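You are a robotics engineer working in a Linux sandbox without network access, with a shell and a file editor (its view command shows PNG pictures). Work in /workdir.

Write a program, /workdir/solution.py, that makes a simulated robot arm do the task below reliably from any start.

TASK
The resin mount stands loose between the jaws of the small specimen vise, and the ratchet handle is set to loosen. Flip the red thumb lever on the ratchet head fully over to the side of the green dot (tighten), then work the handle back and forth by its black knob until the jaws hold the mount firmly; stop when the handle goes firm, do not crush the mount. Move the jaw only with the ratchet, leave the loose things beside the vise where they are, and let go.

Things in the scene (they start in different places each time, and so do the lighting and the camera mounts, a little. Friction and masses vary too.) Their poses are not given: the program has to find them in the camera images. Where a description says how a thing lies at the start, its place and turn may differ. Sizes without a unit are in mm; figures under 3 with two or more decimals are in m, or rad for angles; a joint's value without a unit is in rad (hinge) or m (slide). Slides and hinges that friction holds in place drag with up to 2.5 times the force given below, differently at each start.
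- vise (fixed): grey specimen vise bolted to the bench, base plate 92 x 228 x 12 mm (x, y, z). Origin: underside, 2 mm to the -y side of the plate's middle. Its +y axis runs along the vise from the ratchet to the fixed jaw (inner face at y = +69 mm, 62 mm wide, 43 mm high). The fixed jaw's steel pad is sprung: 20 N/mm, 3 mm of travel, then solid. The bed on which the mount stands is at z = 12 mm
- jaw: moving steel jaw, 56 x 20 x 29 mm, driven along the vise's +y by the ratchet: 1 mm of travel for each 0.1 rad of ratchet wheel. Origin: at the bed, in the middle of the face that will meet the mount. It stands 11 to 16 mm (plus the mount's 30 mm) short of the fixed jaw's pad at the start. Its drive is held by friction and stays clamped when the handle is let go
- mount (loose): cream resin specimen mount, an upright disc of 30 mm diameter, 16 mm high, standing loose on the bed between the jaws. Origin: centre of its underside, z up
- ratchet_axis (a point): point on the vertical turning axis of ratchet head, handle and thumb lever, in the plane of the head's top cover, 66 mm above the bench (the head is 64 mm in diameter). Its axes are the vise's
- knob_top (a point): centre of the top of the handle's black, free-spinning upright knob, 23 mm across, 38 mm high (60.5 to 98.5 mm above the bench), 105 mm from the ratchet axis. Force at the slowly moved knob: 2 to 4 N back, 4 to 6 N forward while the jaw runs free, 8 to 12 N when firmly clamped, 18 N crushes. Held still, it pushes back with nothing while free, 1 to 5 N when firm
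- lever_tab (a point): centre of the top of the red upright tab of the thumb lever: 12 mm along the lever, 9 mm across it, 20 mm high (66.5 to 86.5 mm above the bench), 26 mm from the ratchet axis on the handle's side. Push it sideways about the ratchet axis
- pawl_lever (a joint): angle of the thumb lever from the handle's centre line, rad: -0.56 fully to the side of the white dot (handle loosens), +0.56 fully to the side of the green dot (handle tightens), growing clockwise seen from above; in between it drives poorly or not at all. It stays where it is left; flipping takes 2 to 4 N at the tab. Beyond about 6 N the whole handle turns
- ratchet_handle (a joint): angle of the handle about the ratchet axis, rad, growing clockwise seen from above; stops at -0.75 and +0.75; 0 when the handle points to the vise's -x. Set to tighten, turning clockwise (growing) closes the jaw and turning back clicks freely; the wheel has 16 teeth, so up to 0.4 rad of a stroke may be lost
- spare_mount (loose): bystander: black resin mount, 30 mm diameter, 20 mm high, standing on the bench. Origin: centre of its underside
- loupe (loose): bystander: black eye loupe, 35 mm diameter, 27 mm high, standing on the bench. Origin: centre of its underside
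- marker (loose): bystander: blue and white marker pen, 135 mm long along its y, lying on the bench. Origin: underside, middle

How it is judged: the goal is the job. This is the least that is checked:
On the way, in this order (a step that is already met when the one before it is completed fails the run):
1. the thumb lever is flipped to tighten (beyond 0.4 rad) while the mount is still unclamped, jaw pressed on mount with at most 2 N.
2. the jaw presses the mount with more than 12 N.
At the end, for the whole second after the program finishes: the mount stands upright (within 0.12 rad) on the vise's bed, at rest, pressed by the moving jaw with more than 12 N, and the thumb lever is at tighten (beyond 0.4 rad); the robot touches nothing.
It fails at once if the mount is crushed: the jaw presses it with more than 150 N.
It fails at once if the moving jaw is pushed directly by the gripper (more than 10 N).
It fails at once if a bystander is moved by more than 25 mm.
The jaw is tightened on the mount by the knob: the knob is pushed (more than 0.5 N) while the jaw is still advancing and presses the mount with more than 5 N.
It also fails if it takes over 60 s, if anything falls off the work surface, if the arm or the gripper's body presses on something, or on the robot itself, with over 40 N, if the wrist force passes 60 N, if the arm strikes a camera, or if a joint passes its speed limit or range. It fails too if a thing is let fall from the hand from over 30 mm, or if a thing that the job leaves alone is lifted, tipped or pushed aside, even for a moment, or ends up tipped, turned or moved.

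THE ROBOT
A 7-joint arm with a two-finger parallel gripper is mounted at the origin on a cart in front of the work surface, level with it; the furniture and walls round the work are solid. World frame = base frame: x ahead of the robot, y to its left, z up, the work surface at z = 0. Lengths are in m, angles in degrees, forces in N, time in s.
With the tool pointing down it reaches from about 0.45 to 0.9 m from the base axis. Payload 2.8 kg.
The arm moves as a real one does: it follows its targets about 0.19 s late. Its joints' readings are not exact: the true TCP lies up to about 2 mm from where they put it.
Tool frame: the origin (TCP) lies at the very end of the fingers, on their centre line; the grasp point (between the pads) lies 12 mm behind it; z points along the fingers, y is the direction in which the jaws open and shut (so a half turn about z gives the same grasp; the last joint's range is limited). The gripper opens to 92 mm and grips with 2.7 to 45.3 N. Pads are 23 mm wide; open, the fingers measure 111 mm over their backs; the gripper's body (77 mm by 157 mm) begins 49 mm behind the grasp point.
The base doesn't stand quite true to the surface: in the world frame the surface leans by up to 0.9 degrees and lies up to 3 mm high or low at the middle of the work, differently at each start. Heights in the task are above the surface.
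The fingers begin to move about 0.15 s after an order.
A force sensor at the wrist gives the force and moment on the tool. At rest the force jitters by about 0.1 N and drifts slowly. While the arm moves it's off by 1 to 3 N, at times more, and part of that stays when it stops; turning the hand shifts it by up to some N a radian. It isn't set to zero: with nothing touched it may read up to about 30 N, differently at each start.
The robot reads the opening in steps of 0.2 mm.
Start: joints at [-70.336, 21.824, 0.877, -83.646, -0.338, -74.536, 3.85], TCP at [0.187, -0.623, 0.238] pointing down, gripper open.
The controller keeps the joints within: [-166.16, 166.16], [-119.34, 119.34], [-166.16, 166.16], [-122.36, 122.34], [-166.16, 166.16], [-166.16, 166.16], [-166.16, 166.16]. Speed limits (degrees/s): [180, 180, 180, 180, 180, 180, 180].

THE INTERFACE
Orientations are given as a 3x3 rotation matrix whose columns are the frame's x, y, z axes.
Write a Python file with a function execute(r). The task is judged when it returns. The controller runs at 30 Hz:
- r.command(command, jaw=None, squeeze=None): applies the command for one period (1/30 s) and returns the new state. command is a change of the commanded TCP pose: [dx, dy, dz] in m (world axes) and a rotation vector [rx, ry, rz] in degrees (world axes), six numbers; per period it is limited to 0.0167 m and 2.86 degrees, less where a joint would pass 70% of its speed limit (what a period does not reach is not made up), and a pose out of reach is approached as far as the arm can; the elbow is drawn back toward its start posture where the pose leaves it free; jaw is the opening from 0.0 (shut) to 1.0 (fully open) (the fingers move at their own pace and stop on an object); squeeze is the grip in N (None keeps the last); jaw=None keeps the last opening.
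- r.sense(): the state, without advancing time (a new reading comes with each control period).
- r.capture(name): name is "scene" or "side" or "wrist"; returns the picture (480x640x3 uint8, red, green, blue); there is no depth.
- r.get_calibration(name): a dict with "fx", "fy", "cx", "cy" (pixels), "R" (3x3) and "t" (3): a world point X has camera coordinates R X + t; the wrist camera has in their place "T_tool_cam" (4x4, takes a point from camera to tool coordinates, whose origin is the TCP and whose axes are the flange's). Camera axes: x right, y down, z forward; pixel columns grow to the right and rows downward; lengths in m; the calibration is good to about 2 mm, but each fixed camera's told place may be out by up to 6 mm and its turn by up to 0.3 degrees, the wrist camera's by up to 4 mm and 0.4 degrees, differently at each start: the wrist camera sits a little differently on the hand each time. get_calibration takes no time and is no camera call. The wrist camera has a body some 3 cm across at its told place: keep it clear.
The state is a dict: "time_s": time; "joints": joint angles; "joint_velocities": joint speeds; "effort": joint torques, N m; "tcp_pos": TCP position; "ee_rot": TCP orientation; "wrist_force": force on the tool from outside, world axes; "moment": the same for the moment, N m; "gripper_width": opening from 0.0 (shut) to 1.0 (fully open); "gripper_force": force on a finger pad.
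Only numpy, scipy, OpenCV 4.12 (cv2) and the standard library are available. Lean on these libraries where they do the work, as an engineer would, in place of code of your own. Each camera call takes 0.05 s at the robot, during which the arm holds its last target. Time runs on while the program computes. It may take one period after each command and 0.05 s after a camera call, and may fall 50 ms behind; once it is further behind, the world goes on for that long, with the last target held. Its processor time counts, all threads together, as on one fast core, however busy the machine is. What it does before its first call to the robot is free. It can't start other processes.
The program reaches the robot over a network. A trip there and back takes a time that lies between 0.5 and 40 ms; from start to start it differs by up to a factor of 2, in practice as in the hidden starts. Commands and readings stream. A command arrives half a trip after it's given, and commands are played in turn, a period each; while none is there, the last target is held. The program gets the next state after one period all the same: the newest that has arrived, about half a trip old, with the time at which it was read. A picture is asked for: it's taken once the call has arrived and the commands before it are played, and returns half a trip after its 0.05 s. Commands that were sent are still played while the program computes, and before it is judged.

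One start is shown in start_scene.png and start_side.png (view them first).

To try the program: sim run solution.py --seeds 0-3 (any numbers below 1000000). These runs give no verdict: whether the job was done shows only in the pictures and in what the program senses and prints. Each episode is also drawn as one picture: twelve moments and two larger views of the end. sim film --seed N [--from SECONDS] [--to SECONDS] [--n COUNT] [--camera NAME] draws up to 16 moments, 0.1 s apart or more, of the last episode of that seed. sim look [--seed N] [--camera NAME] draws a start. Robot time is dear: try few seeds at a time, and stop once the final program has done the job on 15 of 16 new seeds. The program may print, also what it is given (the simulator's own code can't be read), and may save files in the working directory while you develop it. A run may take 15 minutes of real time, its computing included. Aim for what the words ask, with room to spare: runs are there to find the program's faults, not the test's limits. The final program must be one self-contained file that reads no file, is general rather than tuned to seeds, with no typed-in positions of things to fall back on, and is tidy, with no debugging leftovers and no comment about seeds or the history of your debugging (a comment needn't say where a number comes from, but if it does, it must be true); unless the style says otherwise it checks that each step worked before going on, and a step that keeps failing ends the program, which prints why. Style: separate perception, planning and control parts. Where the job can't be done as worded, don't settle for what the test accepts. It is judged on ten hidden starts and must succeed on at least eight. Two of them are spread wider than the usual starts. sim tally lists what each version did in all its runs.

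View /workdir/start_scene.png

View /workdir/start_side.png

```bash
cd /workdir; ls -la; sim --help; sim run --help; sim look --help; sim film --help; nproc; python3 -c "import cv2,scipy,numpy;print(cv2.__version__,scipy.__version__,numpy.__version__)"
```

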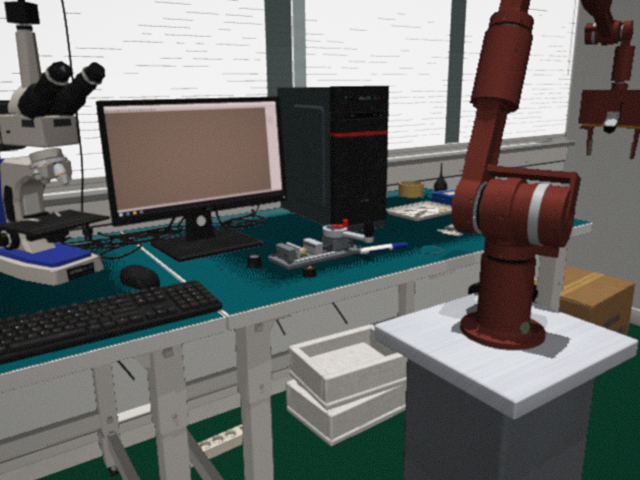

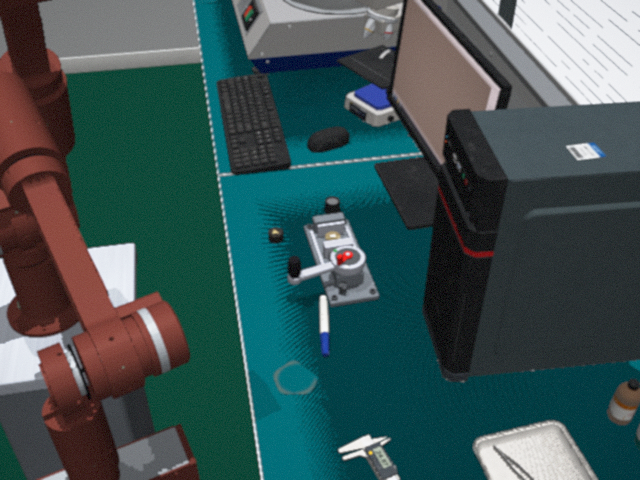

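```text
total 1056
drwxr-xr-x  3 agent agent   4096 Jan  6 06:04 .
drwxr-xr-x 23 root  root    4096 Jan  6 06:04 ..
drwxr-xr-x  2 agent agent   4096 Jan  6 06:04 pics
-rw-r--r--  1 agent agent 509381 Jan  1  1970 start_scene.png
-rw-r--r--  1 agent agent 553654 Jan  1  1970 start_side.png
usage: sim [-h] {run,look,film,tally} ...

positional arguments:
  {run,look,film,tally}

options:
  -h, --help            show this help message and exit
usage: sim run [-h] [--seeds SEEDS] [--film] program

positional arguments:
  program

options:
  -h, --help     show this help message and exit
  --seeds SEEDS
  --film
usage: sim look [-h] [--seed SEED] [--camera CAMERA]

options:
  -h, --help       show this help message and exit
  --seed SEED
  --camera CAMERA
usage: sim film [-h] [--seed SEED] [--from START] [--to STOP] [--n N]
                [--camera CAMERA]

options:
  -h, --help       show this help message and exit
  --seed SEED
  --from START
  --to STOP
  --n N
  --camera CAMERA
4
4.12.0 1.16.1 2.3.5
```

```bash
cd /workdir; for s in 0 1 2 3 4 5; do sim look --seed $s --camera side; done; sim look --seed 0 --camera wrist; sim look --seed 0; ls -la pics; sim tally
```

```text
picture: /workdir/pics/look_1.png
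picture: /workdir/pics/look_2.png
picture: /workdir/pics/look_3.png
picture: /workdir/pics/look_4.png
picture: /workdir/pics/look_5.png
picture: /workdir/pics/look_6.png
picture: /workdir/pics/look_7.png
picture: /workdir/pics/look_8.png
total 4160
drwxr-xr-x 2 agent agent   4096 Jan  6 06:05 .
drwxr-xr-x 3 agent agent   4096 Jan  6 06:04 ..
-rw-r--r-- 1 agent agent 537956 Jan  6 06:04 look_1.png
-rw-r--r-- 1 agent agent 543422 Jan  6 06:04 look_2.png
-rw-r--r-- 1 agent agent 547866 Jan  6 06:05 look_3.png
-rw-r--r-- 1 agent agent 541088 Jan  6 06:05 look_4.png
-rw-r--r-- 1 agent agent 556565 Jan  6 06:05 look_5.png
-rw-r--r-- 1 agent agent 559203 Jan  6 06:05 look_6.png
-rw-r--r-- 1 agent agent 458091 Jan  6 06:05 look_7.png
-rw-r--r-- 1 agent agent 494971 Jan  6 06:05 look_8.png
no runs yet
```

```bash
cd /workdir; python3 -c "
import cv2,numpy as np
ims=[cv2.resize(cv2.imread(f'pics/look_{i}.png')[140:400,200:480],None,fx=2,fy=2,interpolation=cv2.INTER_CUBIC) for i in range(1,7)]
cv2.imwrite('m.png',np.vstack([np.hstack(ims[:3]),np.hstack(ims[3:])]))"
cat > p0.py <<'E'
import numpy as np
def execute(r):
    np.set_printoptions(precision=4,suppress=True)
    print(r.sense())
    for c in ('scene','side','wrist'): print(c,r.get_calibration(c))
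E
sim run p0.py --seeds 0
```

View /workdir/m.png

View /workdir/pics/look_7.png

```text
seed 0: ran (1.3 s)
  peaks (forces smoothed over 0.04 s; joint_speed as a share of its limit): {'wrist_N': 0.04, 'joint_speed': 0.0}
  printed:
    {'time_s': 0.0, 'joints': array([-70.2317,  21.9833,   1.0146, -83.6511,  -0.3364, -74.5326,
             3.9032]), 'joint_velocities': array([-0.1415, -0.059 , -0.1369,  0.0302,  0.0749,  0.2011,  0.0356]), 'effort': array([ -0.1998, -20.7937,  -1.0698,  12.0619,  -0.837 ,  -0.2566,
             0.0572]), 'tcp_pos': array([ 0.1896, -0.6219,  0.2365]), 'ee_rot': array([[ 0.2906, -0.9568, -0.0001],
           [-0.9568, -0.2906,  0.003 ],
           [-0.0029, -0.0008, -1.    ]]), 'wrist_force': array([  4.4652,   8.5569, -14.3313]), 'moment': array([ 0.2879, -0.0132,  0.08  ]), 'gripper_force': 0.0, 'gripper_width': 0.9992247215549246}
    scene {'fx': 547.2071807348713, 'fy': 547.2071807348713, 'cx': 322.8811254229978, 'cy': 229.23128207124896, 'R': array([[-0.5813, -0.813 , -0.034 ],
           [-0.1766,  0.1669, -0.97  ],
           [ 0.7943, -0.5579, -0.2406]]), 't': array([0.2764, 0.169 , 0.9023])}
    side {'fx': 723.9267042759246, 'fy': 723.9267042759246, 'cx': 325.7632557110662, 'cy': 233.3785408670488, 'R': array([[ 0.9766, -0.2139, -0.021 ],
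           [-0.152 , -0.6183, -0.7711],
           [ 0.1519,  0.7563, -0.6363]]), 't': array([-0.494 ,  0.1411,  1.2929])}
    wrist {'fx': 496.3477516334125, 'fy': 496.3477516334125, 'cx': 320.77481169460606, 'cy': 238.697550441165, 'T_tool_cam': array([[-0.0003, -0.9664, -0.2569,  0.0673],
           [ 1.    , -0.0004,  0.0005, -0.0169],
           [-0.0006, -0.2569,  0.9664, -0.1438],
           [ 0.    ,  0.    ,  0.    ,  1.    ]])}
1 run
```

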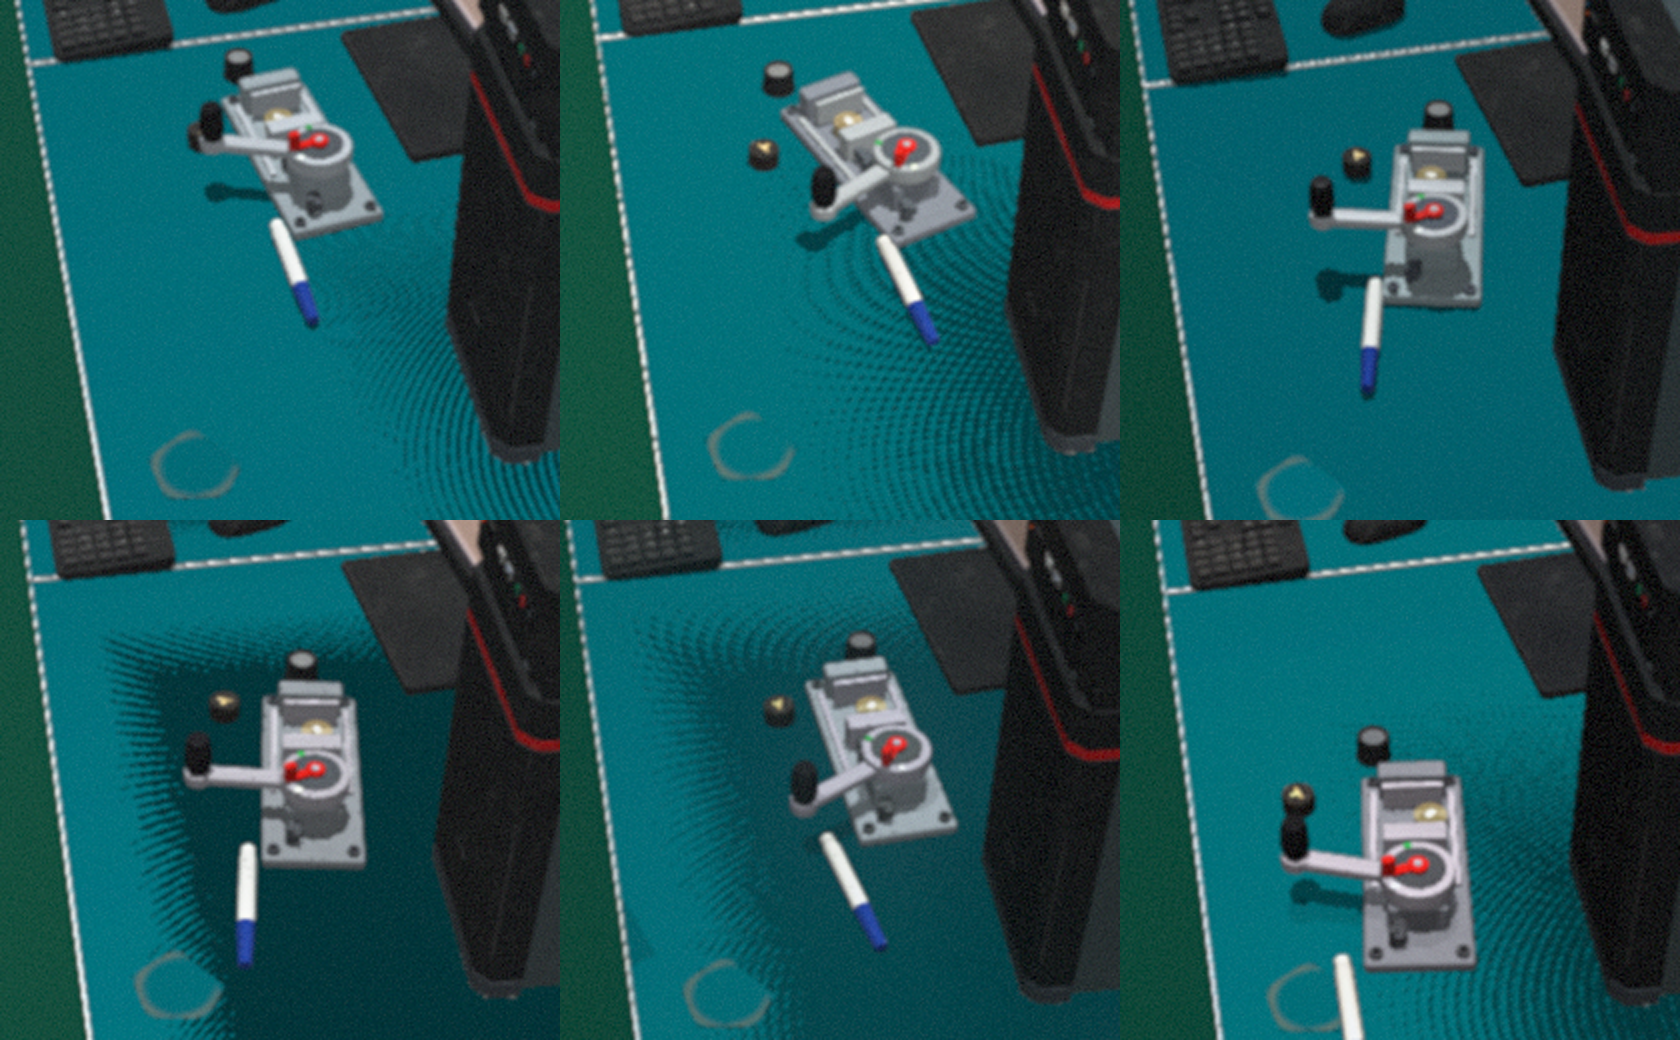

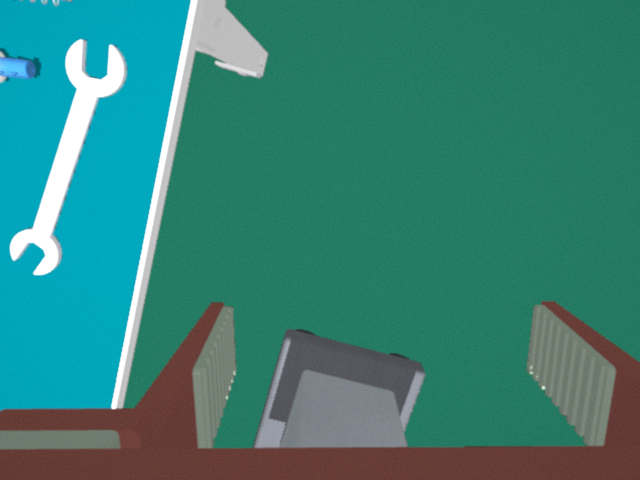

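```bash
cd /workdir; cat > g.py <<'E'
import numpy as np
np.set_printoptions(precision=3,suppress=True)
R=np.array([[ 0.9766, -0.2139, -0.021 ],[-0.152 , -0.6183, -0.7711],[ 0.1519,  0.7563, -0.6363]]);t=np.array([-0.494 ,  0.1411,  1.2929])
C=-R.T@t;print(C)
R2=np.array([[-0.5813, -0.813 , -0.034 ],[-0.1766,  0.1669, -0.97  ],[ 0.7943, -0.5579, -0.2406]]);t2=np.array([0.2764, 0.169 , 0.9023]);print(-R2.T@t2)
def bp(u,v,z):
    d=R.T@np.array([(u-325.76)/723.9,(v-233.4)/723.9,1]);return C+d*(z-C[2])/d[2]
for n,u,v,z in [('axis',200+319/2,140+140/2,.07),('knob',200+210/2,140+105/2,.098),('pc near',200+500/2,140+460/2,0),('pc far',200+448/2,140+322/2,0),('mon base',200+343/2,140+38/2,0),('mon base',200+415/2,140+158/2,0),('edge',200+30/2,140+62/2,0),('edge',200+105/2,140+515/2,0)]:
    print(n,bp(u,v,z))
E
python3 g.py
```

View /workdir/pics/look_1.png

View /workdir/pics/look_8.png

```text
[ 0.307 -0.996  0.921]
[-0.526  0.7    0.39 ]
axis [0.589 0.069 0.07 ]
knob [0.492 0.112 0.098]
pc near [ 0.649 -0.289  0.   ]
pc far [ 0.658 -0.129  0.   ]
mon base [0.686 0.334 0.   ]
mon base [ 0.699  0.104 -0.   ]
edge [0.333 0.373 0.   ]
edge [ 0.329 -0.27   0.   ]
```

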